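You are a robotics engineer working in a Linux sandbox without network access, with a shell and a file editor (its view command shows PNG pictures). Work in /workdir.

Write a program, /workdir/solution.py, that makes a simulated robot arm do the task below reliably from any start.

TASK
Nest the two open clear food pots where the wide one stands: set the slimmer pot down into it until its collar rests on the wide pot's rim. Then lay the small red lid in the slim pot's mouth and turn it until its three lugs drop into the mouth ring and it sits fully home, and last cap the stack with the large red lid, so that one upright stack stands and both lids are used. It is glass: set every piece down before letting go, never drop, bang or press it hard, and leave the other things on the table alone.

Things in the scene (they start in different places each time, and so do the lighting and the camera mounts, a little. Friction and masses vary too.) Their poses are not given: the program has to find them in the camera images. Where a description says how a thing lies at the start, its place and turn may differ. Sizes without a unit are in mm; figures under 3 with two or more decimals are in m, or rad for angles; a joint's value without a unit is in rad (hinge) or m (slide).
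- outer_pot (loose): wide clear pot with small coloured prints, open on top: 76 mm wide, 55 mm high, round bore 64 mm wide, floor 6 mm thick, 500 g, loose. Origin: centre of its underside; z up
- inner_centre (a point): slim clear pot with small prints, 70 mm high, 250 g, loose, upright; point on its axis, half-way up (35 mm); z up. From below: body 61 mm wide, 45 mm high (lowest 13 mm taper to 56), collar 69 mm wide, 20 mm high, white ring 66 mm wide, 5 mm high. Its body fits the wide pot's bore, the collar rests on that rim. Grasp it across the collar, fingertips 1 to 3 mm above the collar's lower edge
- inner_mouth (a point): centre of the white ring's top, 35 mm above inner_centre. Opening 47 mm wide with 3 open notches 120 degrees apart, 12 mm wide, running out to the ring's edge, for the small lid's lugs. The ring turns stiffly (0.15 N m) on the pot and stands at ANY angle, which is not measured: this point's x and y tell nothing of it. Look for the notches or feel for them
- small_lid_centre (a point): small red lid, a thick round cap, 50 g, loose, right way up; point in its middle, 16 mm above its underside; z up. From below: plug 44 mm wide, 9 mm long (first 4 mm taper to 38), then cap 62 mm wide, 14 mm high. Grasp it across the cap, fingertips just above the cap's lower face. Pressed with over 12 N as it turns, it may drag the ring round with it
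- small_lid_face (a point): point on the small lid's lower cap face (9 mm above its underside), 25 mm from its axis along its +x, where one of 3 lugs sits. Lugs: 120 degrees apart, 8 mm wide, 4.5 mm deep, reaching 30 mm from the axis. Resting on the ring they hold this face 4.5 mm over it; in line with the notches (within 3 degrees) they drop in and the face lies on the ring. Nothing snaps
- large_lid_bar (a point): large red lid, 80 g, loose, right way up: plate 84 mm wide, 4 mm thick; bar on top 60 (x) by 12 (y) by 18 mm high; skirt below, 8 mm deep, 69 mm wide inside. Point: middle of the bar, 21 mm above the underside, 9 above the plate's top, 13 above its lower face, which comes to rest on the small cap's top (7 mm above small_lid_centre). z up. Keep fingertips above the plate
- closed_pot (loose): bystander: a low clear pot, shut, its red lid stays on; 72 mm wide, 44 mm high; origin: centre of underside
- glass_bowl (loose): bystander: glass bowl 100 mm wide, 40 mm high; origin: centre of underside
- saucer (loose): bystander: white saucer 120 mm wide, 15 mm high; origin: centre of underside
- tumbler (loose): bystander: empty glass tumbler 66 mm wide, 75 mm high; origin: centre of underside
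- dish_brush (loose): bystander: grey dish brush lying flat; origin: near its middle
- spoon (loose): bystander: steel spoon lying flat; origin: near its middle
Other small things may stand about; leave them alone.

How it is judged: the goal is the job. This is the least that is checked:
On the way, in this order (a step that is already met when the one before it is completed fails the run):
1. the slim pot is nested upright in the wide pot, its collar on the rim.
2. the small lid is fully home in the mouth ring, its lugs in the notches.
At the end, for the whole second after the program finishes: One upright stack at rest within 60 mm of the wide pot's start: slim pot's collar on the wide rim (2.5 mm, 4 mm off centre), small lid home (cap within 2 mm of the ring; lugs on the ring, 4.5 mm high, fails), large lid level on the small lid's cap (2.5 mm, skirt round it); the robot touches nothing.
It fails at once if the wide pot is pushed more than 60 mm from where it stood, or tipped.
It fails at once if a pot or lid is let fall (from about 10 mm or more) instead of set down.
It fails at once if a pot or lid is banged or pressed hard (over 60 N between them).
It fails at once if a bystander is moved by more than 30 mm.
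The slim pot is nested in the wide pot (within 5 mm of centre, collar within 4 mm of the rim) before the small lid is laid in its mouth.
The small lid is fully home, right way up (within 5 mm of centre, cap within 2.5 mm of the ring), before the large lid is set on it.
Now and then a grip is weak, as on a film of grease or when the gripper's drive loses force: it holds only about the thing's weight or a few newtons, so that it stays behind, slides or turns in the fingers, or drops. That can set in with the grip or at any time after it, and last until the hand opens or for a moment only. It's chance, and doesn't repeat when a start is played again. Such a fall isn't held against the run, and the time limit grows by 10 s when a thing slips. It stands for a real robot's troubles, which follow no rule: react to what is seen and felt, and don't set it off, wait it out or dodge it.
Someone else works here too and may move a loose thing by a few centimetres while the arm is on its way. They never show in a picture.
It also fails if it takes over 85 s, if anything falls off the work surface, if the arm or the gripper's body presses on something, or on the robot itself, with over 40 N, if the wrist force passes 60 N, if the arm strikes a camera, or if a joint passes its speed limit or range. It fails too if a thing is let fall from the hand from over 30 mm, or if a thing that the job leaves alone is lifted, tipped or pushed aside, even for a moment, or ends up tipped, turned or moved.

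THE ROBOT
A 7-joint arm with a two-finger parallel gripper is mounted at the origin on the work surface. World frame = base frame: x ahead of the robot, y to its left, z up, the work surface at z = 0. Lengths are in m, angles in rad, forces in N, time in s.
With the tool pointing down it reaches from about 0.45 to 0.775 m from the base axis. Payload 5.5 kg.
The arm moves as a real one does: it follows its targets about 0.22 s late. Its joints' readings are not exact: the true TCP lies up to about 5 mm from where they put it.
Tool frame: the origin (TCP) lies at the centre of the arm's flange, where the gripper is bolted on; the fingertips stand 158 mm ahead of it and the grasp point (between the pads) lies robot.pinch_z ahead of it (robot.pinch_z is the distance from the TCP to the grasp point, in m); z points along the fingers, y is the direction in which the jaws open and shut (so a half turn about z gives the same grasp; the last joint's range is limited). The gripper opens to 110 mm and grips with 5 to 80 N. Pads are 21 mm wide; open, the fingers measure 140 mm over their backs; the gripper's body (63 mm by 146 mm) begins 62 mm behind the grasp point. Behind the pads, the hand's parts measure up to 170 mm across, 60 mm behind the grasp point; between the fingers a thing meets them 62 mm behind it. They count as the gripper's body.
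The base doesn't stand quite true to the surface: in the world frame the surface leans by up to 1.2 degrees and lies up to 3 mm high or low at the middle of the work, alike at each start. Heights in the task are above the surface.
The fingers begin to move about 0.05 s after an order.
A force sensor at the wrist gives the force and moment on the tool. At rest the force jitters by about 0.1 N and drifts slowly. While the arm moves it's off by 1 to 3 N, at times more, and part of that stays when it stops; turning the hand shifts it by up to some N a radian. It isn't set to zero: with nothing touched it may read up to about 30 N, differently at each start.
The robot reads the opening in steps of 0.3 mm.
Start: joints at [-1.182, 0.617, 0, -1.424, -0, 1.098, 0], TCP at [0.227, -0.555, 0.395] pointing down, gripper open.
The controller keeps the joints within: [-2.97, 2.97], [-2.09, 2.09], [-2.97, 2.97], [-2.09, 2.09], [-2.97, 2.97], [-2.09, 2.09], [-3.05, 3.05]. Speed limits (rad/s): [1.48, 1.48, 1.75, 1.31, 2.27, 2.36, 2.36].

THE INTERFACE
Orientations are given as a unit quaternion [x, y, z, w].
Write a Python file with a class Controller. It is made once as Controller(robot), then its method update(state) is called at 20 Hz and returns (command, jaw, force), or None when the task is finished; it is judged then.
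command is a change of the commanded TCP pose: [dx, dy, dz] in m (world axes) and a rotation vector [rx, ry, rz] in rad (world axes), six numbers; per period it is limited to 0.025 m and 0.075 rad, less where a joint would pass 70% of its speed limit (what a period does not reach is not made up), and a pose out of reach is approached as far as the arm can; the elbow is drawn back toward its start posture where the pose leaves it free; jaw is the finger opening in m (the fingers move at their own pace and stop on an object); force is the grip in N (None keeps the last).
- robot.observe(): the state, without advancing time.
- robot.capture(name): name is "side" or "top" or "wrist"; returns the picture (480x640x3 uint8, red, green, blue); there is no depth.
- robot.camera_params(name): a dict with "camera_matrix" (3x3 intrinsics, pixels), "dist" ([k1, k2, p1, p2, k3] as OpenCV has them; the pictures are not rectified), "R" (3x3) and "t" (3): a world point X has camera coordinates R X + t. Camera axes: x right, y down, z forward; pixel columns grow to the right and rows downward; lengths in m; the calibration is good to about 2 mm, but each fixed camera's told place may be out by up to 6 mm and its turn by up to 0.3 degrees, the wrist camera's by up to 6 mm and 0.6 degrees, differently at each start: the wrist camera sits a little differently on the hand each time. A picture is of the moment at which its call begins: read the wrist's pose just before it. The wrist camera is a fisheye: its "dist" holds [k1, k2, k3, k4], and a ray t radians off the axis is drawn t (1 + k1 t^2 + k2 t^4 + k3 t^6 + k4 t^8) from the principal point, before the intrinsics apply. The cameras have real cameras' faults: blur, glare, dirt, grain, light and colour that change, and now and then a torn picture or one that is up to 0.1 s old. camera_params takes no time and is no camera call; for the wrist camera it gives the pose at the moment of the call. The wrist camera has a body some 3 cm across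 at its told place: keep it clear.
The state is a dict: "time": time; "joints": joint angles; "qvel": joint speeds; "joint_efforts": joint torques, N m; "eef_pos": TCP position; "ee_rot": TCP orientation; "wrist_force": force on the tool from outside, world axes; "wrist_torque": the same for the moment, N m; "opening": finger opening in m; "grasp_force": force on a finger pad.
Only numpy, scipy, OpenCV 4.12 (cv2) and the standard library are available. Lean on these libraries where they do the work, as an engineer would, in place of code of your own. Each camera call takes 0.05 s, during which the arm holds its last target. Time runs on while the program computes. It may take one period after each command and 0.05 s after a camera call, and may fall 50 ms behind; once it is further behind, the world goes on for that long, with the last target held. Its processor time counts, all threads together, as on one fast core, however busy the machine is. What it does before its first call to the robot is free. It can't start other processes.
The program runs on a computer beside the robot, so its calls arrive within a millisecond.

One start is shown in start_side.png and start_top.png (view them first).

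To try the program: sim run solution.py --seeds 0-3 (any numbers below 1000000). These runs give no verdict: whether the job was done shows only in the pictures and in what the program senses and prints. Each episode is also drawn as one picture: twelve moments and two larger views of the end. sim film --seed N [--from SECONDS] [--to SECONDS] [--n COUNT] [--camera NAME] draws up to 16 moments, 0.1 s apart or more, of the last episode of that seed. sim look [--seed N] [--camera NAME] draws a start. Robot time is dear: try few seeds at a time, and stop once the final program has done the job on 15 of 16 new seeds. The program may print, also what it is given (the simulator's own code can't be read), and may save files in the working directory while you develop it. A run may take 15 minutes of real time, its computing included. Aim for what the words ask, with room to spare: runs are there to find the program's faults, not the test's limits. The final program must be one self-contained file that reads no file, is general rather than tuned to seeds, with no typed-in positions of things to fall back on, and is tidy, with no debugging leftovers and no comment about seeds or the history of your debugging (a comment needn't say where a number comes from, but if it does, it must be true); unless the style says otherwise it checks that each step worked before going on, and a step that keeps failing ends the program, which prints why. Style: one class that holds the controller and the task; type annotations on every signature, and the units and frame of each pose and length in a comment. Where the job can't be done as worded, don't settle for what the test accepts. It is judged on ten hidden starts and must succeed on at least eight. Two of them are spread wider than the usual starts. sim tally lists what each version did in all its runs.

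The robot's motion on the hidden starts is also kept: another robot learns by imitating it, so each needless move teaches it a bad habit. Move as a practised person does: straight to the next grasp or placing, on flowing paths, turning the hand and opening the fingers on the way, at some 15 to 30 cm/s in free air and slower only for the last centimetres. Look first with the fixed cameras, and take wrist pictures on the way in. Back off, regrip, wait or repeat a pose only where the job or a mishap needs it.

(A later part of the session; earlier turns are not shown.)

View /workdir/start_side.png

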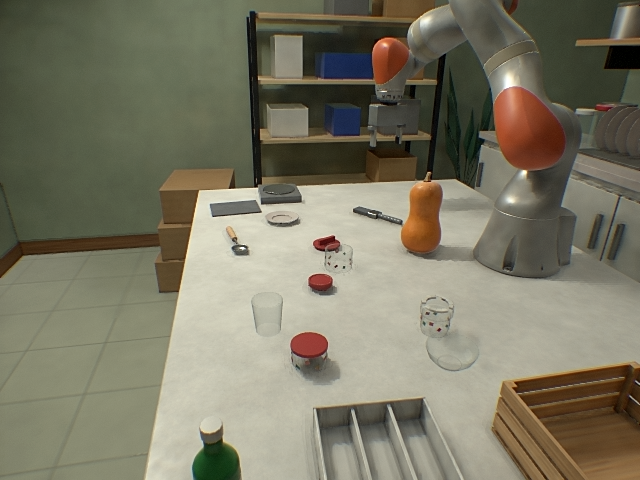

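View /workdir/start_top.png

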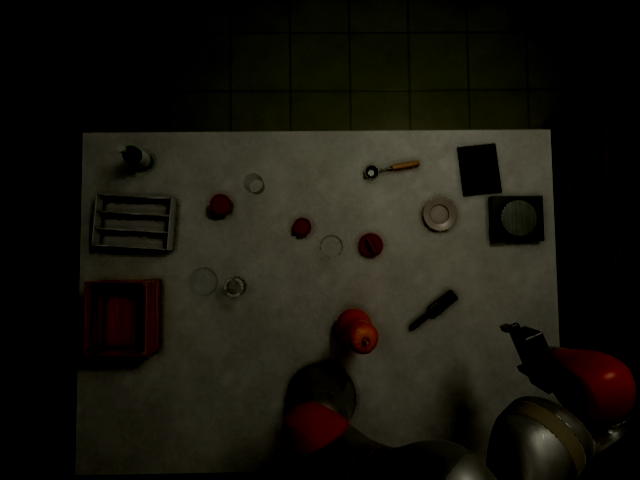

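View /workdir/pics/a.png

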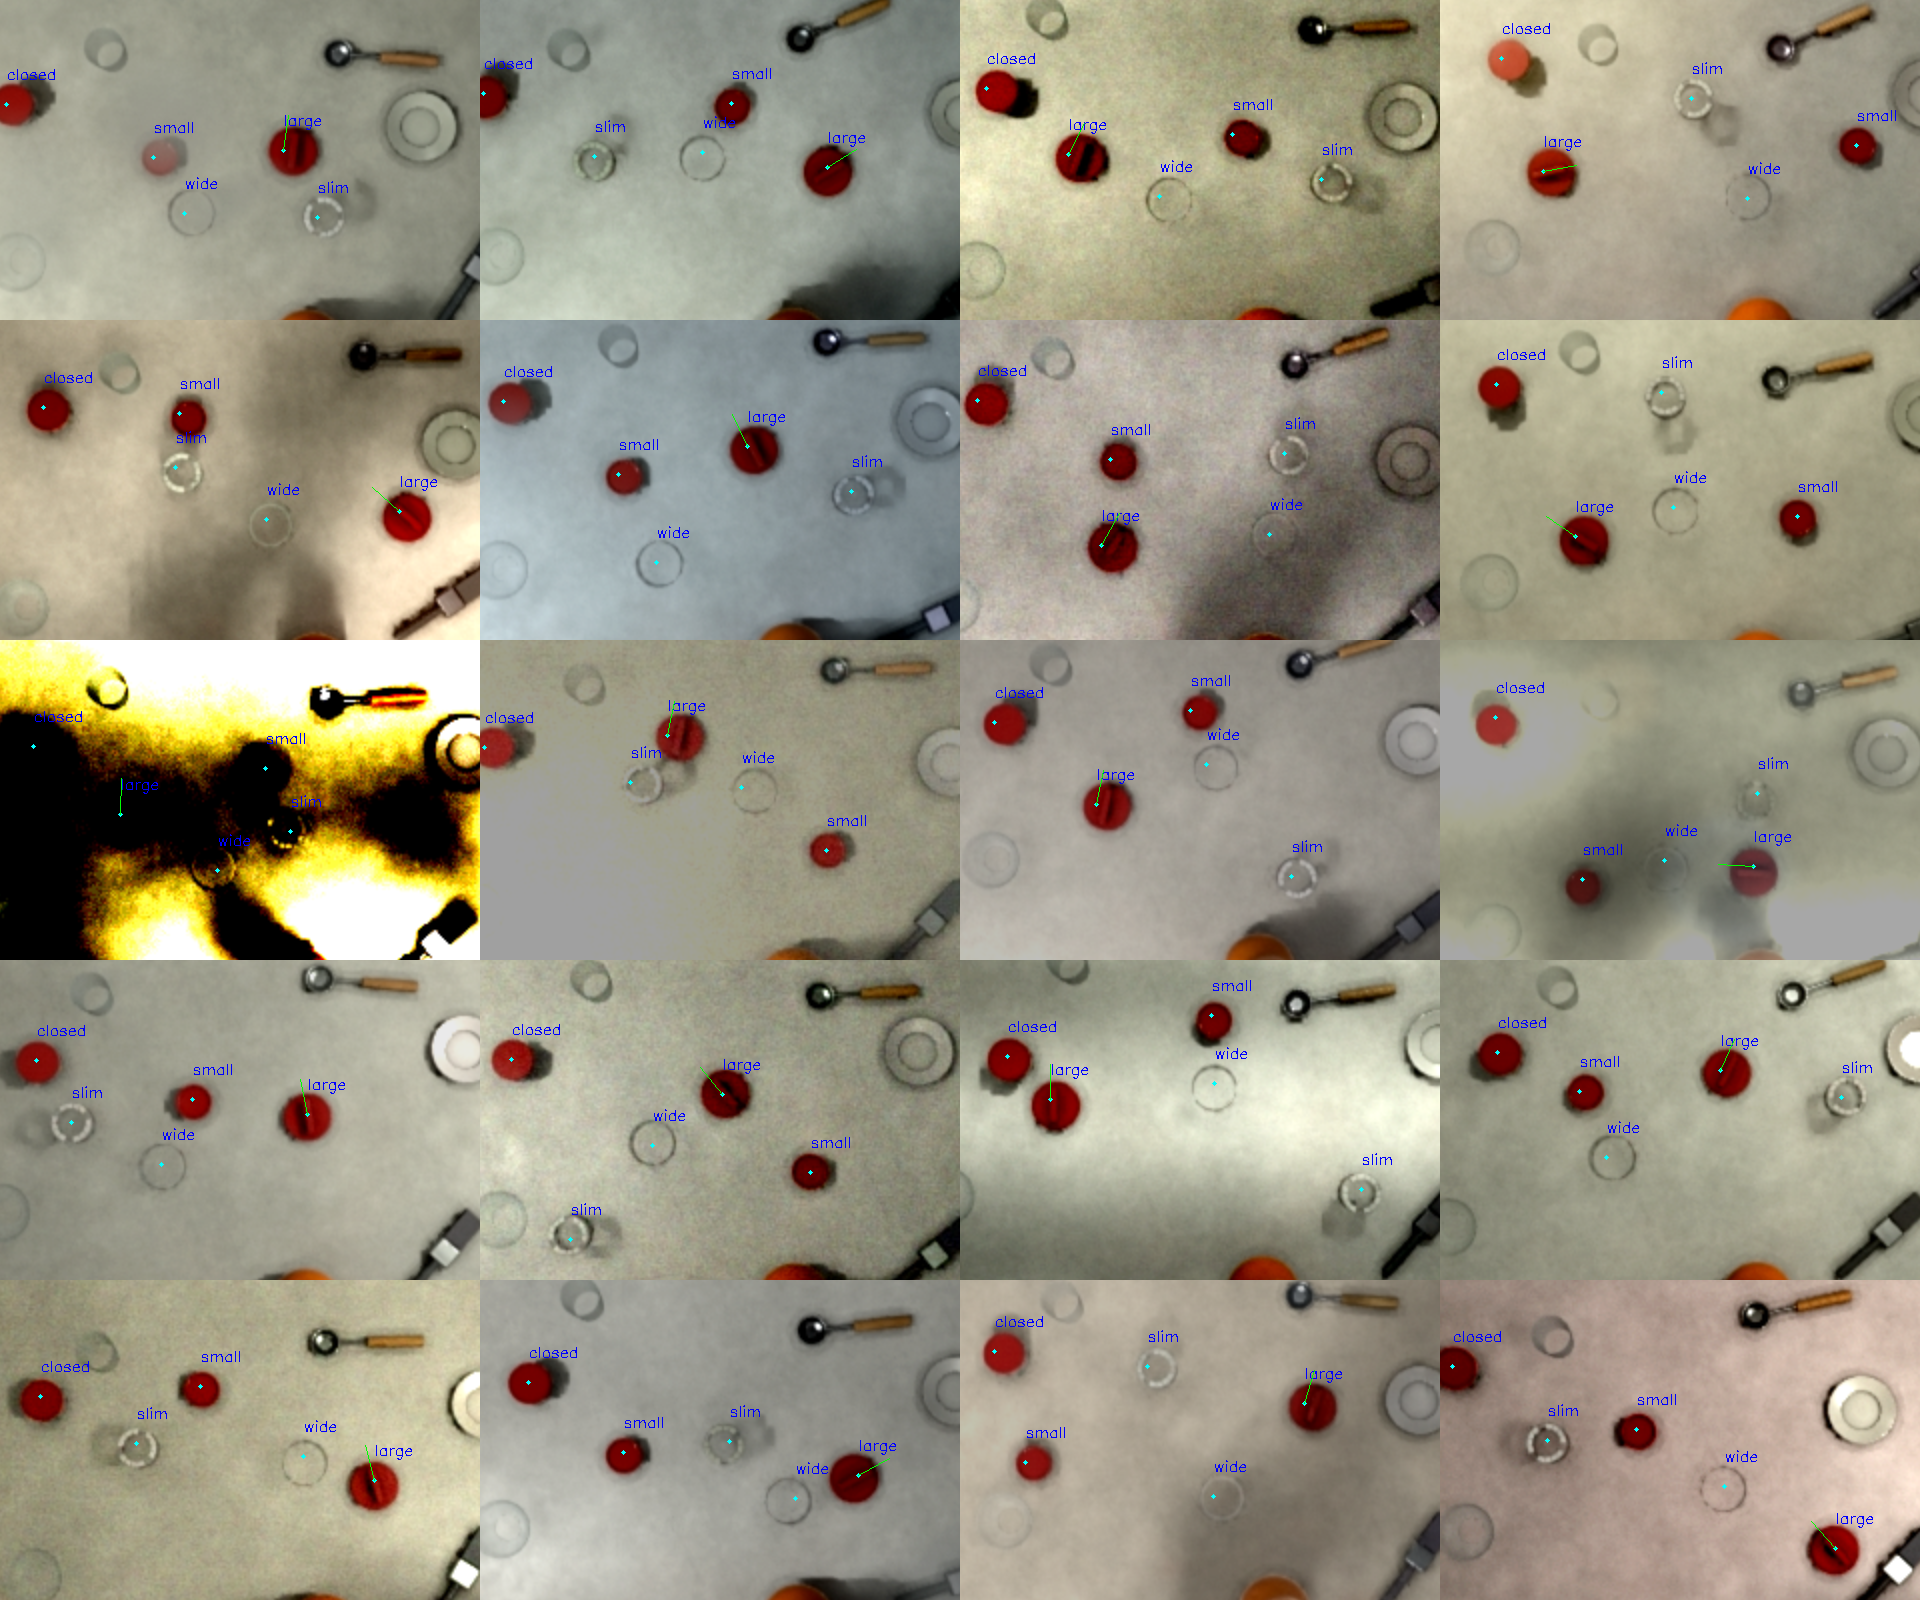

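```bash
cd /workdir; cat > dev/off2.py <<'E'
import sys; sys.path.insert(0,'dev')
from off import *
np.set_printoptions(precision=1)
ims=pickle.load(open('data/p1.pkl','rb'))[1]; ims3=pickle.load(open('data/p3.pkl','rb'))[1]
f=Fake({'wrist':(ims[0][3],[ims[0][4]])}); c=S.Controller(f); c._sense(ims[0][2]); c._calibrate_eye()
P=dict(slim=[.47,-.13,0],wide=[.478,.088,0],small=[.572,.145,0],large=[.582,-.078,0])
for n in P:
  for tag,_,st,p,im in ims[4:18]+ims3[1:]:
    f.d['wrist']=(p,[im]); c._sense(st); c.pieces[n]=c._new_piece(n); c.pieces[n].pos=np.array(P[n]); c.watch=n
    t=time.process_time(); c._look(); t=time.process_time()-t
    if c.dbg_fit is not None or tag==n: print(n,tag,c.pos*1e3,None if c.dbg_fit is None else (c.dbg_fit.pose*[1e3,1e3,1e3,57.3,57.3],len(c.dbg_fit.used)),round(t,3))
E
OPENCV_FOR_THREADS_NUM=1 OMP_NUM_THREADS=1 python3 dev/off2.py
cat > dev/rec.py <<'E'
import sys,os,pickle,time,numpy as np,importlib.util,traceback
spec=importlib.util.spec_from_file_location('sol','/workdir/solution.py'); S=importlib.util.module_from_spec(spec); sys.modules['sol']=S; spec.loader.exec_module(S)
np.set_printoptions(precision=3,suppress=True,linewidth=220)
class Proxy:
    def __init__(s,r): s.r=r; s.ims=[]; s.c=None
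    def __getattr__(s,n): return getattr(s.r,n)
    def capture(s,n):
        im=s.r.capture(n); s.ims.append(dict(name=n,im=im,t=s.c.time,st=s.c.st,par=s.r.camera_params(n))); return im
class Controller(S.Controller):
    def __init__(s,r):
        s.px=Proxy(r); s.px.c=s; super().__init__(s.px); s.log=[]; s.dbg_held=s.dbg_fit=None
    def _look(s):
        import copy
        pre=dict(watch=s.watch,held=s.held,offset=s.offset.copy(),lean=s.lean,held_yaw=s.held_yaw,pieces={k:(p.pos.copy(),p.yaw,p.slack) for k,p in s.pieces.items()},pos=s.pos,R=s.R,vel=s.velocity,opening=s.opening)
        s.dbg_held=s.dbg_fit=None; t=time.process_time(); super()._look()
        s.px.ims[-1].update(pre,fit=s.dbg_fit,hfit=s.dbg_held,cpu=time.process_time()-t)
    def update(s,st):
        s.st=st
        try: out=super().update(st)
        except Exception: traceback.print_exc(file=sys.stdout); out=None
        g=s.job; ph=[]
        while g is not None and g.gi_frame is not None: ph.append(g.gi_code.co_name); g=g.gi_yieldfrom
        s.log.append(dict(st,pos=s.pos,yaw=s.yaw,ref=s.ref.copy(),ph='/'.join(ph[1:]),jaw=s.jaw,held=s.held,sent=s.sent[0],fz=s.lift_forces[-1]))
        if out is None or st['time']>100:
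            fn=f'/workdir/data/run_{os.getpid()}.pkl'; print('FILE',fn)
            pickle.dump(dict(log=s.log,ims=s.px.ims,eye=s.eye,pieces=s.pieces),open(fn,'wb')); return None
        return out
E
cat > dev/go.sh <<'E'
#!/bin/bash
# usage: go.sh seeds [program]
sim run ${2:-dev/rec.py} --seeds $1 > data/out.txt 2>&1
awk '/^seed [0-9]+:/{s=$2; sub(":","",s)} /FILE/{system("mv "$2" data/r_"s".pkl")}' data/out.txt
grep -v "FILE\|printed:\|DBG survey" data/out.txt | sed 's/(forces smoothed.*limit)//'
E
chmod +x dev/go.sh
```

```text
slim slim [ 471.2 -142.8  136.3] (array([ 468.4, -144.2,   -1. ,   24.9,    0. ]), 6) 0.018
slim slim [ 471.4 -142.    86.3] (array([ 468.6, -144.4,   -0.3,   24.3,   -0. ]), 8) 0.017
slim wide [479.2  73.3 139.8] (array([ 468.4, -147.2,   -4.7,   23.9,   -0. ]), 6) 0.02
slim large [584.5 -98.7 137.2] (array([ 467.2, -145.2,   -2.6,   24.2,   -0. ]), 7) 0.017
slim slim [ 471.4 -142.    86.2] (array([ 468.7, -144.6,    1.1,   24.4,   -0. ]), 7) 0.018
slim slim [ 484.  -174.9  105.6] (array([ 468.5, -145. ,    0.8,   24.4,   -0. ]), 8) 0.017
slim slim [ 503.6 -155.7   86.1] (array([ 468.5, -144.5,   -0.2,   24.6,    0. ]), 9) 0.019
slim slim [ 503.5 -128.7  106.5] (array([ 468.3, -144.7,   -1.2,   24.4,   -0. ]), 7) 0.018
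slim slim [ 484.1 -109.4   86.8] (array([ 468.6, -145.1,   -1.8,   24.4,    0. ]), 7) 0.019
slim slim [ 471.3 -142.2  106.1] (array([ 468.3, -144.6,   -0.4,   24.3,   -0. ]), 7) 0.018
wide go [ 429.5 -215.8  200.9] (array([475.7,  80.2,  -1.3, 101.9,   0. ]), 6) 0.019
wide go [ 457.  -168.4  197.8] (array([476.3,  74.5,  -0.5, 101.1,   0. ]), 7) 0.021
wide slim [ 471.2 -142.8  136.3] (array([476.4,  75.3,  -0.6, 101.3,  -0. ]), 8) 0.021
wide slim [ 471.4 -142.    86.3] (array([476.2,  75.7,  -1. , 101.3,  -0. ]), 6) 0.017
wide wide [479.2  73.3 139.8] (array([477.4,  76.8,  -0.4, 101.6,   0. ]), 8) 0.018
wide wide [479.4  74.5  89.9] (array([477.3,  76.6,  -0.3, 101.5,  -0. ]), 8) 0.02
wide small [574.7 130.6 141. ] (array([477.2,  76.1,  -0.9, 101.4,  -0. ]), 7) 0.018
wide slim [ 503.5 -128.7  106.5] (array([475. ,  77.1,  -3.5, 101.8,  -0. ]), 6) 0.015
wide wide [479.4  74.4  89.8] (array([477.3,  76.4,  -0.2, 101.2,  -0. ]), 9) 0.015
wide wide [492.  106.7 110.4] (array([477.2,  76.4,  -0.9, 101.5,  -0. ]), 9) 0.016
wide wide [511.6  88.2  90.2] (array([477.2,  76.5,  -0.7, 101.4,  -0. ]), 9) 0.02
wide wide [511.6  60.6 109.7] (array([477.2,  76.6,  -0.1, 101.7,  -0. ]), 8) 0.018
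wide wide [492.1  42.   89.4] (array([477.3,  76.3,   0.3, 101.4,   0. ]), 10) 0.02
wide wide [479.4  74.1 109.8] (array([477.2,  76.7,   0.8, 101.1,  -0. ]), 9) 0.019
small wide [479.2  73.3 139.8] (array([572.3, 134.5,  -7.8,   0. ,   0. ]), 36) 0.009
small wide [479.4  74.5  89.9] (array([572.3, 134.7,  -6.9,  -0. ,   0. ]), 36) 0.011
small small [574.7 130.6 141. ] (array([569.8, 132.7,  -8. ,   0. ,  -0. ]), 36) 0.011
small small [575.  131.6  91.2] (array([569.3, 132.8,  -7.4,  -0. ,  -0. ]), 36) 0.01
small large [584.5 -98.7 137.2] (array([566.3, 142.8, -15.1,   0. ,   0. ]), 18) 0.012
small wide [479.4  74.4  89.8] (array([573.6, 132.1,  -5.4,   0. ,   0. ]), 34) 0.01
small wide [492.  106.7 110.4] (array([572.7, 131.5,  -5. ,   0. ,   0. ]), 36) 0.01
small wide [511.6  88.2  90.2] (array([571.7, 132.4,  -4. ,  -0. ,   0. ]), 36) 0.011
small wide [511.6  60.6 109.7] (array([571.4, 135.5,  -8.1,  -0. ,  -0. ]), 36) 0.01
small wide [479.4  74.1 109.8] (array([574.2, 135.4,  -6.3,   0. ,  -0. ]), 29) 0.011
large go [ 392.  -280.2  205.1] (array([584. , -90.9, -10.9,  -4.7,  -0. ]), 36) 0.014
large go [ 429.5 -215.8  200.9] (array([584.9, -85.9,  -7.2,  -4.4,  -0. ]), 36) 0.015
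large go [ 457.  -168.4  197.8] (array([582.4, -95.6,  -4. ,  -5.3,  -0. ]), 36) 0.014
large slim [ 471.2 -142.8  136.3] (array([582. , -96.9,  -3.1,  -6.4,   0. ]), 36) 0.014
large slim [ 471.4 -142.    86.3] (array([582. , -96.7,  -2.9,  -6.3,   0. ]), 36) 0.014
large wide [479.2  73.3 139.8] (array([583.2, -97.9,  -3.6,  -7.8,   0. ]), 23) 0.014
large wide [479.4  74.5  89.9] (array([583.1, -98. ,  -3.2, -13.5,   0. ]), 20) 0.013
large small [574.7 130.6 141. ] (array([582.9, -98.1,  -3.2,  -6.4,  -0. ]), 28) 0.013
large large [584.5 -98.7 137.2] (array([581.7, -97.7,  -2.7,  -6.6,  -0. ]), 36) 0.014
large large [584.7 -98.3  87.4] (array([581.5, -97.3,  -2.8,  -6.5,  -0. ]), 36) 0.014
large large [584.8 -97.6  47.4] (array([581.3, -97.2,  -2.8,  -6.6,  -0. ]), 36) 0.015
large slim [ 484.  -174.9  105.6] (array([582.3, -95.5,  -4.5,  69.7,   0. ]), 27) 0.014
large slim [ 503.6 -155.7   86.1] (array([581.7, -96.5,  -3.6,  -6.3,  -0. ]), 36) 0.014
large slim [ 503.5 -128.7  106.5] (array([581.7, -97.2,  -2.2,  -6.3,   0. ]), 36) 0.015
large slim [ 484.1 -109.4   86.8] (array([582. , -97.4,  -2.9,  -6.6,   0. ]), 36) 0.014
large slim [ 471.3 -142.2  106.1] (array([582.5, -97.3,  -3.9,  -6.3,   0. ]), 29) 0.015
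large wide [511.6  88.2  90.2] (array([582.6, -98.7,  -3.9,  -5.7,  -0. ]), 24) 0.014
large wide [511.6  60.6 109.7] (array([582.6, -97.9,  -3.4,  -6.1,  -0. ]), 27) 0.014
large wide [479.4  74.1 109.8] (array([583.9, -97.1,  -3. ,  -6.2,   0. ]), 36) 0.015
```

```bash
cd /workdir; cat > dev/fitdisc.py <<'E'
import sys; sys.path.insert(0,'dev')
from off import *
from scipy.optimize import least_squares
np.set_printoptions(precision=2)
ims=pickle.load(open('data/p1.pkl','rb'))[1]; ims3=pickle.load(open('data/p3.pkl','rb'))[1]
f=Fake({'wrist':(ims[0][3],[ims[0][4]])}); c=S.Controller(f); c._sense(ims[0][2]); c._calibrate_eye()
for n,P in dict(small=[.571,.133,0],large=[.582,-.097,0]).items():
  V=[]; r,lo,hi=S.DISCS[n]
  def gap(cam,rays,p,r,lo,hi):
    eye=cam.centre-p; st=np.clip(-(rays[:,:2]@eye[:2])/(rays[:,:2]**2).sum(1),(hi-eye[2])/rays[:,2],(lo-eye[2])/rays[:,2]); return np.linalg.norm(eye[:2]+st[:,None]*rays[:,:2],axis=1)-r,st
  for tag,_,st,p,im in ims[9:18]+ims3[1:]:
    c._sense(st); cam=c._moved(c.eye,c.R,c.pos); red,_=c._chroma(cv2.medianBlur(im,3)); O=c._red_outlines(red,c._hand_mask())
    if not O: continue
    rays=c._rays(cam,np.vstack(O)); g,_=gap(cam,rays,np.array(P),r,lo,hi); ok=abs(g)<.005
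    if ok.sum()>110: V.append((cam,rays[ok]))
  def res(x):
    o=[]
    for k,(cam,rays) in enumerate(V):
        d=x[5+3*k:8+3*k]; g,s=gap(cam,rays,np.r_[x[:2],0]+d,*x[2:5]); o+=[g/3e-4/3,d/5e-4]
    return np.concatenate(o)
  s=least_squares(res,np.r_[P[:2],r,lo,hi,np.zeros(3*len(V))],x_scale=1e-3,loss='soft_l1'); print(n,len(V),s.x[:5]*1e3,s.x[5:].reshape(-1,3).T*1e3,np.std(s.fun))
E
python3 dev/fitdisc.py
```

```text
small 8 [571.58 132.27  30.42  10.28  21.52] [[ 0.17  0.09  0.16 -0.17 -1.44 -0.09  0.25  0.09]
 [ 0.05  0.14 -0.24 -0.13  0.07  0.15 -0.16  0.1 ]
 [-0.13 -0.24 -0.32 -0.6   0.96  0.81  0.93 -0.42]] 0.38801955881087036
large 12 [581.75 -97.08  42.25   8.83  -3.91] [[ 0.24  0.17 -0.04 -0.19 -0.26 -0.29 -0.09 -0.01  0.03 -0.7   1.06  0.47]
 [ 0.12  0.26 -0.58 -0.22 -0.21 -0.24  0.24 -0.13 -0.15 -0.08  0.37  1.22]
 [-0.39 -0.11 -0.17 -0.1   0.08 -0.04 -0.48 -0.3   0.07  0.31  0.76  1.81]] 0.37223912538393733
```

```bash
cd /workdir; sed -i 's/"small": (0.031, 0.009, 0.023), "large": (0.042, 0.008, 0.012)/"small": (0.0304, 0.0103, 0.0215), "large": (0.0418, 0.008, 0.010)/; s/near = np.ones((13, 9), np.uint8)/near = np.ones((17, 11), np.uint8)/' solution.py; python3 dev/off2.py | grep "^small\|^large large"; dev/go.sh 0
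```

```text
small go [ 457.  -168.4  197.8] (array([571. , 135.1,  -7.6,   0. ,  -0. ]), 17) 0.014
small wide [479.2  73.3 139.8] (array([571.8, 132.4,  -0.2,   0. ,   0. ]), 36) 0.014
small wide [479.4  74.5  89.9] (array([571.7, 132.5,  -0.4,  -0. ,   0. ]), 36) 0.011
small small [574.7 130.6 141. ] (array([571.7, 132. ,  -0.5,  -0. ,  -0. ]), 36) 0.012
small small [575.  131.6  91.2] (array([571.3, 132.2,  -0.9,   0. ,  -0. ]), 36) 0.012
small large [584.5 -98.7 137.2] (array([568. , 139.7, -12.8,  -0. ,  -0. ]), 25) 0.013
small wide [479.4  74.4  89.8] (array([569.6, 132.3,   1.9,  -0. ,  -0. ]), 34) 0.013
small wide [492.  106.7 110.4] (array([571.3, 132.6,   1.6,   0. ,   0. ]), 36) 0.011
small wide [511.6  88.2  90.2] (array([571.9, 132.1,   1.5,   0. ,   0. ]), 36) 0.013
small wide [511.6  60.6 109.7] (array([571.7, 132.5,  -0.8,   0. ,  -0. ]), 36) 0.013
small wide [479.4  74.1 109.8] (array([569.9, 130.8,   1.9,  -0. ,  -0. ]), 28) 0.013
large large [584.5 -98.7 137.2] (array([582.3, -97.8,   1. ,  -6.7,  -0. ]), 36) 0.015
large large [584.7 -98.3  87.4] (array([582.1, -97.5,   0.6,  -6.5,   0. ]), 36) 0.016
large large [584.8 -97.6  47.4] (array([582. , -97.4,   0.4,  -6.6,  -0. ]), 36) 0.017
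seed 0: stopped at 15.94 s: the program stopped with an error, or used up its computing time (15.94 s, 0.19 s of it while the program computed)
  peaks : {'wrist_N': 9.75, 'joint_speed': 0.39}
    Traceback (most recent call last):
      File "/workdir/dev/rec.py", line 26, in update
        pickle.dump(dict(log=s.log,ims=s.px.ims,eye=s.eye,pieces=s.pieces),open(fn,'wb')); return None
        ~~~~~~~~~~~^^^^^^^^^^^^^^^^^^^^^^^^^^^^^^^^^^^^^^^^^^^^^^^^^^^^^^^^^^^^^^^^^^^^^^
    OSError: [Errno 27] File too large
    8.3 s, slim pot: the wide pot is not seen where it was.
    10.6 s, slim pot: the slim pot is not seen where it was.
    12.3 s, slim pot: the slim pot is not seen where it was.
    13.9 s, slim pot: the slim pot is not seen where it was.
    15.6 s, slim pot: the slim pot is not seen where it was.
    Stopping: the slim pot is not in place after 5 attempts.
seed 0 drawn, picture: /workdir/pics/film_25_0.png
1 run
```

View /workdir/pics/film_25_0.png

```bash
cd /workdir; ls -la data/run_*; df -h . | tail -1; rm data/run_*; python3 - <<'E'
s=open('dev/rec.py').read()
s=s.replace("fn=f'/workdir/data/run_{os.getpid()}.pkl'; print('FILE',fn)\n","fn=f'/workdir/data/run_{os.getpid()}'; print('FILE',fn); os.makedirs(fn)\n            for k,d in enumerate(s.px.ims): np.save(f'{fn}/{k}.npy',d.pop('im'))\n            fn+='/log.pkl'\n")
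open('dev/rec.py','w').write(s)
s=open('dev/go.sh').read().replace('system("mv "$2" data/r_"s".pkl")','system("rm -rf data/r_"s"; mv "$2" data/r_"s)')
open('dev/go.sh','w').write(s)
E
```

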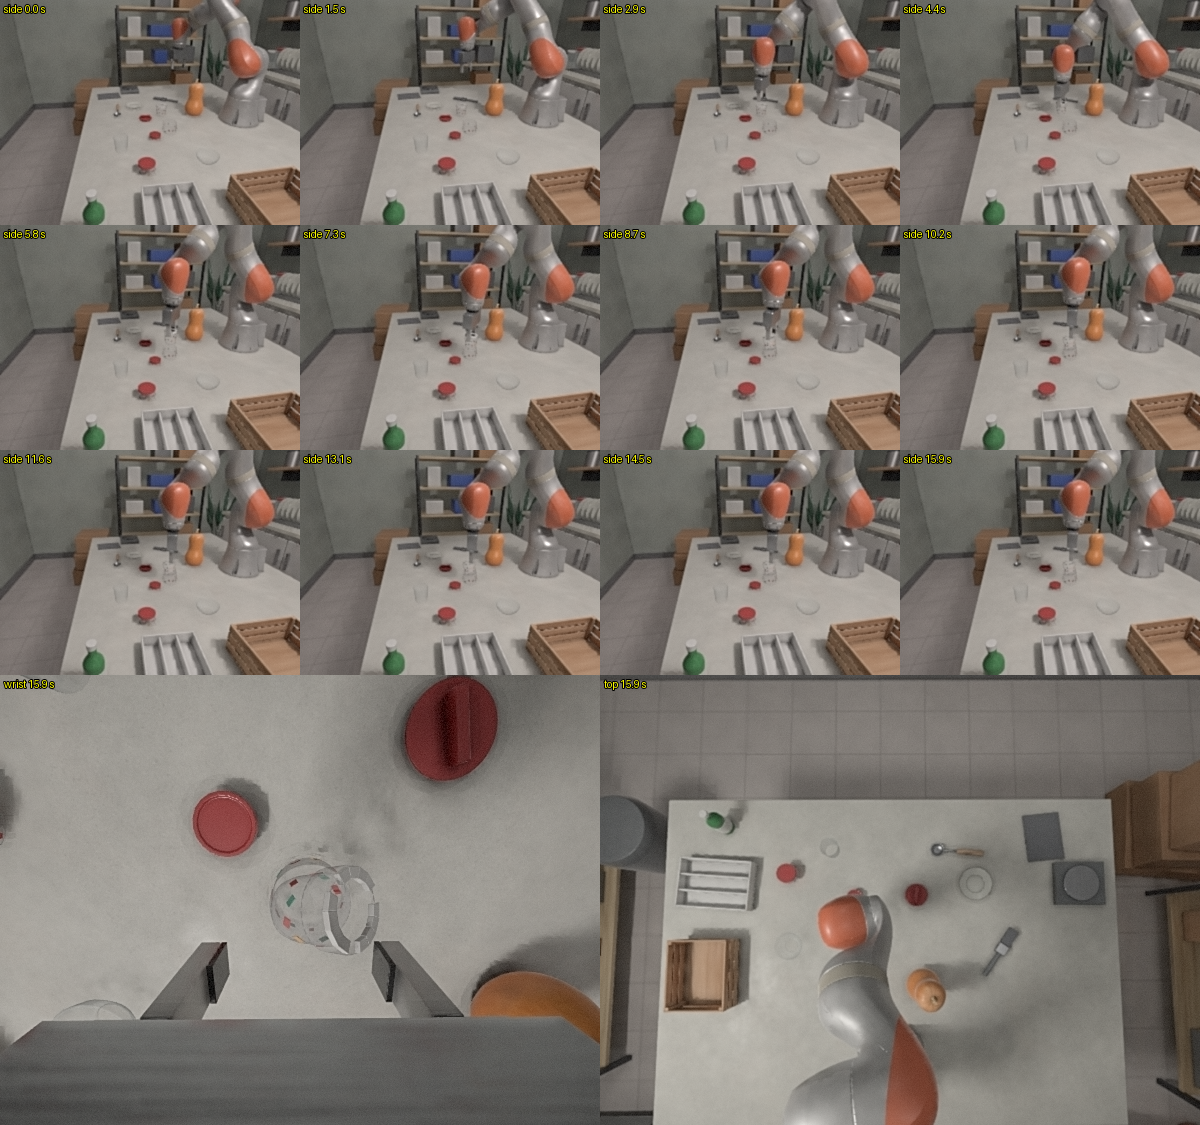

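```text
/dev/vda        252G  2.7G   79G   4% /
ls: cannot access 'data/run_*': No such file or directory
rm: cannot remove 'data/run_*': No such file or directory
```

```bash
cd /workdir; python3 - <<'E'
s=open('solution.py').read()
s=s.replace("""    def _put_back(self, name: str) -> Steps:
        yield from self._open(name)""","""    def _put_back(self, name: str) -> Steps:
        raise RuntimeError(self.trouble)
        yield""")
open('solution.py','w').write(s)
E
dev/go.sh 0 | tail -5
cat > dev/show.py <<'E'
import sys; sys.path.insert(0,'dev')
from off import *
np.set_printoptions(precision=1)
def load(sd):
    D=pickle.load(open(f'data/r_{sd}/log.pkl','rb'))
    for k,d in enumerate(D['ims']): d['file']=f'data/r_{sd}/{k}.npy'
    return D
F=lambda f: '-' if f is None else f'{f.pose*[1e3,1e3,1e3,57.3,57.3]} n{len(f.used)}'
if __name__=='__main__':
  sd=sys.argv[1]; t0,t1=map(float,sys.argv[2:4]); D=load(sd); c=S.Controller(None); c.eye=D['eye']; out=[]
  L=[d for d in D['ims'] if 'watch' in d and t0<=d['t']<=t1]
  for d in L: print(f"{d['t']:.2f}",d['watch'],d['pos']*1e3,f"v{np.linalg.norm(d['vel'])*1e3:.0f}",F(d['fit']),'|',d['held'],F(d['hfit']),f"{d['cpu']:.3f}")
  for d in [L[int(i)] for i in np.unique(np.linspace(0,len(L)-1,9).round())]:
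    im=np.load(d['file']); c.opening=d['opening']; r,y=c._chroma(cv2.medianBlur(im,3)); h=c._hand_mask(); v=np.clip(im*(160/np.median(im[:300])),0,255).astype(np.uint8)
    v=cv2.resize(v[70:430,110:530],None,fx=1.5,fy=1.5,interpolation=cv2.INTER_CUBIC); T=lambda u:(int((u[0]-110+.5)*1.5),int((u[1]-70+.5)*1.5))
    for b in c._print_blobs(r,y,h): cv2.circle(v,T(b),10,[(255,0,0),(0,200,0),(255,200,0)][int(b[2])])
    cam=c._moved(c.eye,d['R'],d['pos'])
    for n,f,cm,col in [(d['watch'],d['fit'],cam,(0,0,255)),(d['held'],d['hfit'],c.eye,(0,255,255))]:
        if f is None: continue
        if n in S.PRINTS: P=(D['pieces'][n].prints)
        else: a=np.linspace(0,6.28,40); P=np.c_[S.DISCS[n][0]*np.cos(a),S.DISCS[n][0]*np.sin(a),a*0+S.DISCS[n][2]]
        for u in c._project(cm,P@c._axes(f.pose).T+f.pose[:3]): cv2.circle(v,T(u),1,col,-1)
    cv2.putText(v,f"{d['t']:.2f}",(5,20),0,.7,(0,0,0)); out.append(v)
  while len(out)%3: out.append(out[0]*0)
  cv2.imwrite('pics/a.png',np.vstack([np.hstack(out[i:i+3]) for i in range(0,len(out),3)])[...,::-1])
E
python3 dev/show.py 0 0 20 >/tmp/o; cat /tmp/o; python3 dev/show.py 0 5 7.5 >/dev/null
```

View /workdir/pics/a.png

```text
        blobs.append((x + moments["m10"] / moments["m00"], y + moments["m01"] / moments["m00"], colour))
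                          ~~~~~~~~~~~~~~~^~~~~~~~~~~~~~~~
    ZeroDivisionError: float division by zero
seed 0 drawn, picture: /workdir/pics/film_26_0.png
1 run
0.52 slim [ 226.8 -559.   223.4] v2 - | None - 0.009
0.77 slim [ 238.5 -551.1  223.4] v110 - | None - 0.006
1.02 slim [ 278.3 -521.5  223.4] v247 - | None - 0.008
1.27 slim [ 327.7 -475.9  223.4] v277 - | None - 0.016
Traceback (most recent call last):
  File "/workdir/dev/show.py", line 13, in <module>
    for d in [L[int(i)] for i in np.unique(np.linspace(0,len(L)-1,9).round())]:
              ~^^^^^^^^
IndexError: list index out of range
```

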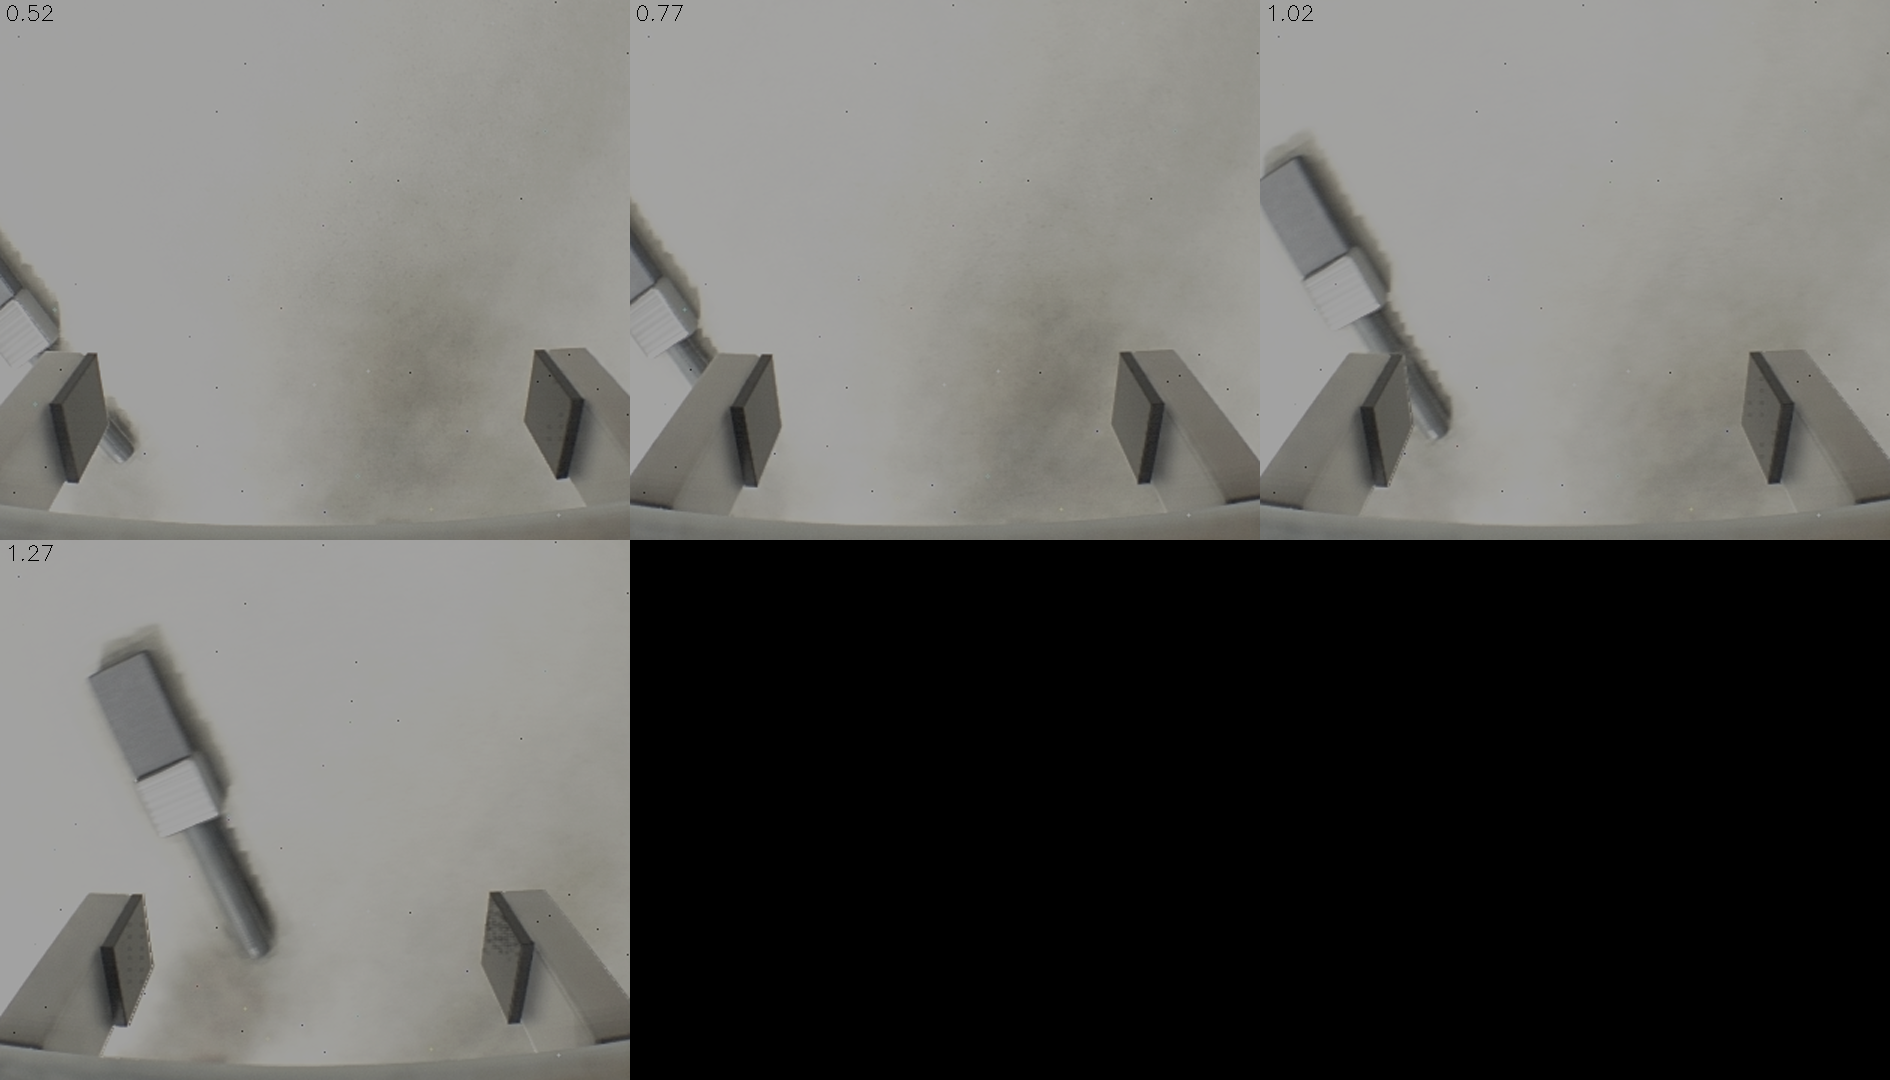

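```bash
cd /workdir; python3 - <<'E'
s=open('solution.py').read()
s=s.replace("                moments = cv2.moments(weight)\n","")
s=s.replace("""blobs.append((x + moments["m10"] / moments["m00"], y + moments["m01"] / moments["m00"], colour))""","""row, column = center_of_mass(weight)
                    blobs.append((x + column, y + row, colour))""")
s=s.replace("import map_coordinates","import center_of_mass, map_coordinates")
open('solution.py','w').write(s)
E
dev/go.sh 0 | tail -12;python3 dev/show.py 0 0 20 >/tmp/o; cat /tmp/o; python3 dev/show.py 0 5 7.5 >/dev/null
```

View /workdir/pics/a.png

```text
        next(self.job)
        ~~~~^^^^^^^^^^
      File "/workdir/solution.py", line 186, in _task
        if (yield from self._pick(name)) and (yield from self._place(name)):
                                              ^^^^^^^^^^^^^^^^^^^^^^^^^^^^
      File "/workdir/solution.py", line 242, in _place
        yield from self._put_back(name)
      File "/workdir/solution.py", line 333, in _put_back
        raise RuntimeError(self.trouble)
    RuntimeError: the wide pot is not seen where it was
seed 0 drawn, picture: /workdir/pics/film_27_0.png
1 run
0.53 slim [ 226.8 -559.   223.4] v2 - | None - 0.008
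0.78 slim [ 238.5 -551.1  223.4] v110 - | None - 0.007
1.02 slim [ 278.3 -521.5  223.4] v247 - | None - 0.005
1.27 slim [ 327.7 -475.9  223.4] v277 - | None - 0.015
1.52 slim [ 372.7 -422.7  222.8] v280 - | None - 0.013
1.77 slim [ 410.5 -363.9  211.1] v288 - | None - 0.016
2.02 slim [ 440.  -300.6  189.4] v295 - | None - 0.006
2.27 slim [ 460.3 -233.7  165.2] v296 - | None - 0.022
2.42 slim [ 467.2 -194.4  150. ] v257 [ 468.1 -144.7   -1.8   25.8   -0. ] n6 | None - 0.020
2.58 slim [ 470.1 -163.   135.4] v206 [ 468.2 -144.6   -1.4   25.3    0. ] n6 | None - 0.024
2.73 slim [ 470.1 -143.4  120.9] v134 [ 468.5 -144.4   -0.6   25.3    0. ] n8 | None - 0.012
2.88 slim [ 469.3 -138.2  105.8] v102 [ 468.3 -143.9   -4.4   25.1   -0. ] n6 | None - 0.028
3.02 slim [ 468.7 -141.    88.7] v106 [ 468.8 -145.5   -3.1   24.4    0. ] n7 | None - 0.010
3.17 slim [ 468.3 -143.    79.5] v39 [ 468.8 -144.4    0.7   24.4    0. ] n7 | None - 0.010
3.33 slim [ 468.4 -144.1   79.2] v6 [ 468.8 -144.5    0.5   24.4    0. ] n7 | None - 0.013
3.48 slim [ 468.7 -144.5   73.8] v52 [ 468.8 -144.5    0.9   24.4    0. ] n7 | None - 0.010
3.62 slim [ 468.7 -144.5   61.7] v77 [ 468.9 -144.5    1.1   24.5   -0. ] n8 | None - 0.010
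3.77 slim [ 468.7 -144.5   53.7] v39 [ 468.6 -144.3    0.6   24.6   -0. ] n9 | None - 0.009
3.92 slim [ 468.7 -144.5   50.6] v14 [ 468.7 -144.4    0.5   24.4    0. ] n8 | None - 0.012
4.28 wide [ 468.8 -144.5   49.4] v0 - | slim [ -0.5  -0.1 -49.7  59.8   0.5] n8 0.011
4.53 wide [ 468.6 -144.3   55.5] v66 - | slim [ -0.3  -0.1 -49.4  60.    0.1] n9 0.008
4.78 wide [ 469.2 -143.9   91.4] v177 - | slim [ -0.7  -0.2 -50.4  59.7   0.4] n9 0.013
5.03 wide [ 474.7 -124.4  126.9] v174 - | slim [ -0.2  -0.2 -49.7  60.3  -0.1] n8 0.015
5.28 wide [485.4 -70.1 137.2] v258 - | slim [ -0.6  -0.4 -50.2  60.1   0.3] n9 0.016
5.53 wide [489.4  -2.6 138.6] v271 - | slim [ -0.5  -0.3 -50.2  60.2   0.1] n10 0.014
5.67 wide [487.1  34.7 138.7] v221 - | slim [  0.2  -0.1 -49.2  60.5  -0.7] n7 0.021
5.83 wide [483.3  62.7 138.7] v161 - | slim [ -0.7  -0.2 -50.2  60.    0.4] n8 0.026
5.97 wide [480.2  78.6 137.6] v81 - | slim [ -0.8  -0.2 -50.3  59.8   0.6] n9 0.021
6.12 wide [478.7  84.7 133.5] v43 - | slim [ -0.9  -0.1 -50.1  59.9   0.7] n9 0.023
6.28 wide [478.3  86.6 126.6] v48 - | slim [ -0.8  -0.1 -50.   59.8   0.6] n9 0.020
6.42 wide [478.2  87.  119.1] v45 - | slim [ -0.9  -0.2 -50.1  59.8   0.7] n8 0.023
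6.58 wide [478.1  87.1 114.6] v22 - | slim [ -0.5  -0.1 -49.8  59.8   0.4] n8 0.021
6.72 wide [478.2  87.1 112.9] v8 - | slim [ -0.5  -0.2 -49.8  59.8   0.4] n9 0.024
6.88 wide [478.2  87.1 112.2] v3 - | slim [ -0.4  -0.2 -49.7  59.8   0.3] n9 0.023
7.03 wide [478.1  87.2 111.9] v2 - | slim [ -0.4  -0.2 -49.7  59.8   0.3] n9 0.026
7.17 wide [478.   87.3 111.8] v1 - | slim [ -0.4  -0.2 -49.7  59.8   0.2] n10 0.026
7.33 wide [477.9  87.3 111.7] v0 - | slim [ -0.3  -0.2 -49.6  59.8   0.2] n10 0.022
7.47 wide [477.9  87.4 111.7] v0 - | slim [ -0.3  -0.2 -49.6  59.8   0.2] n9 0.021
```

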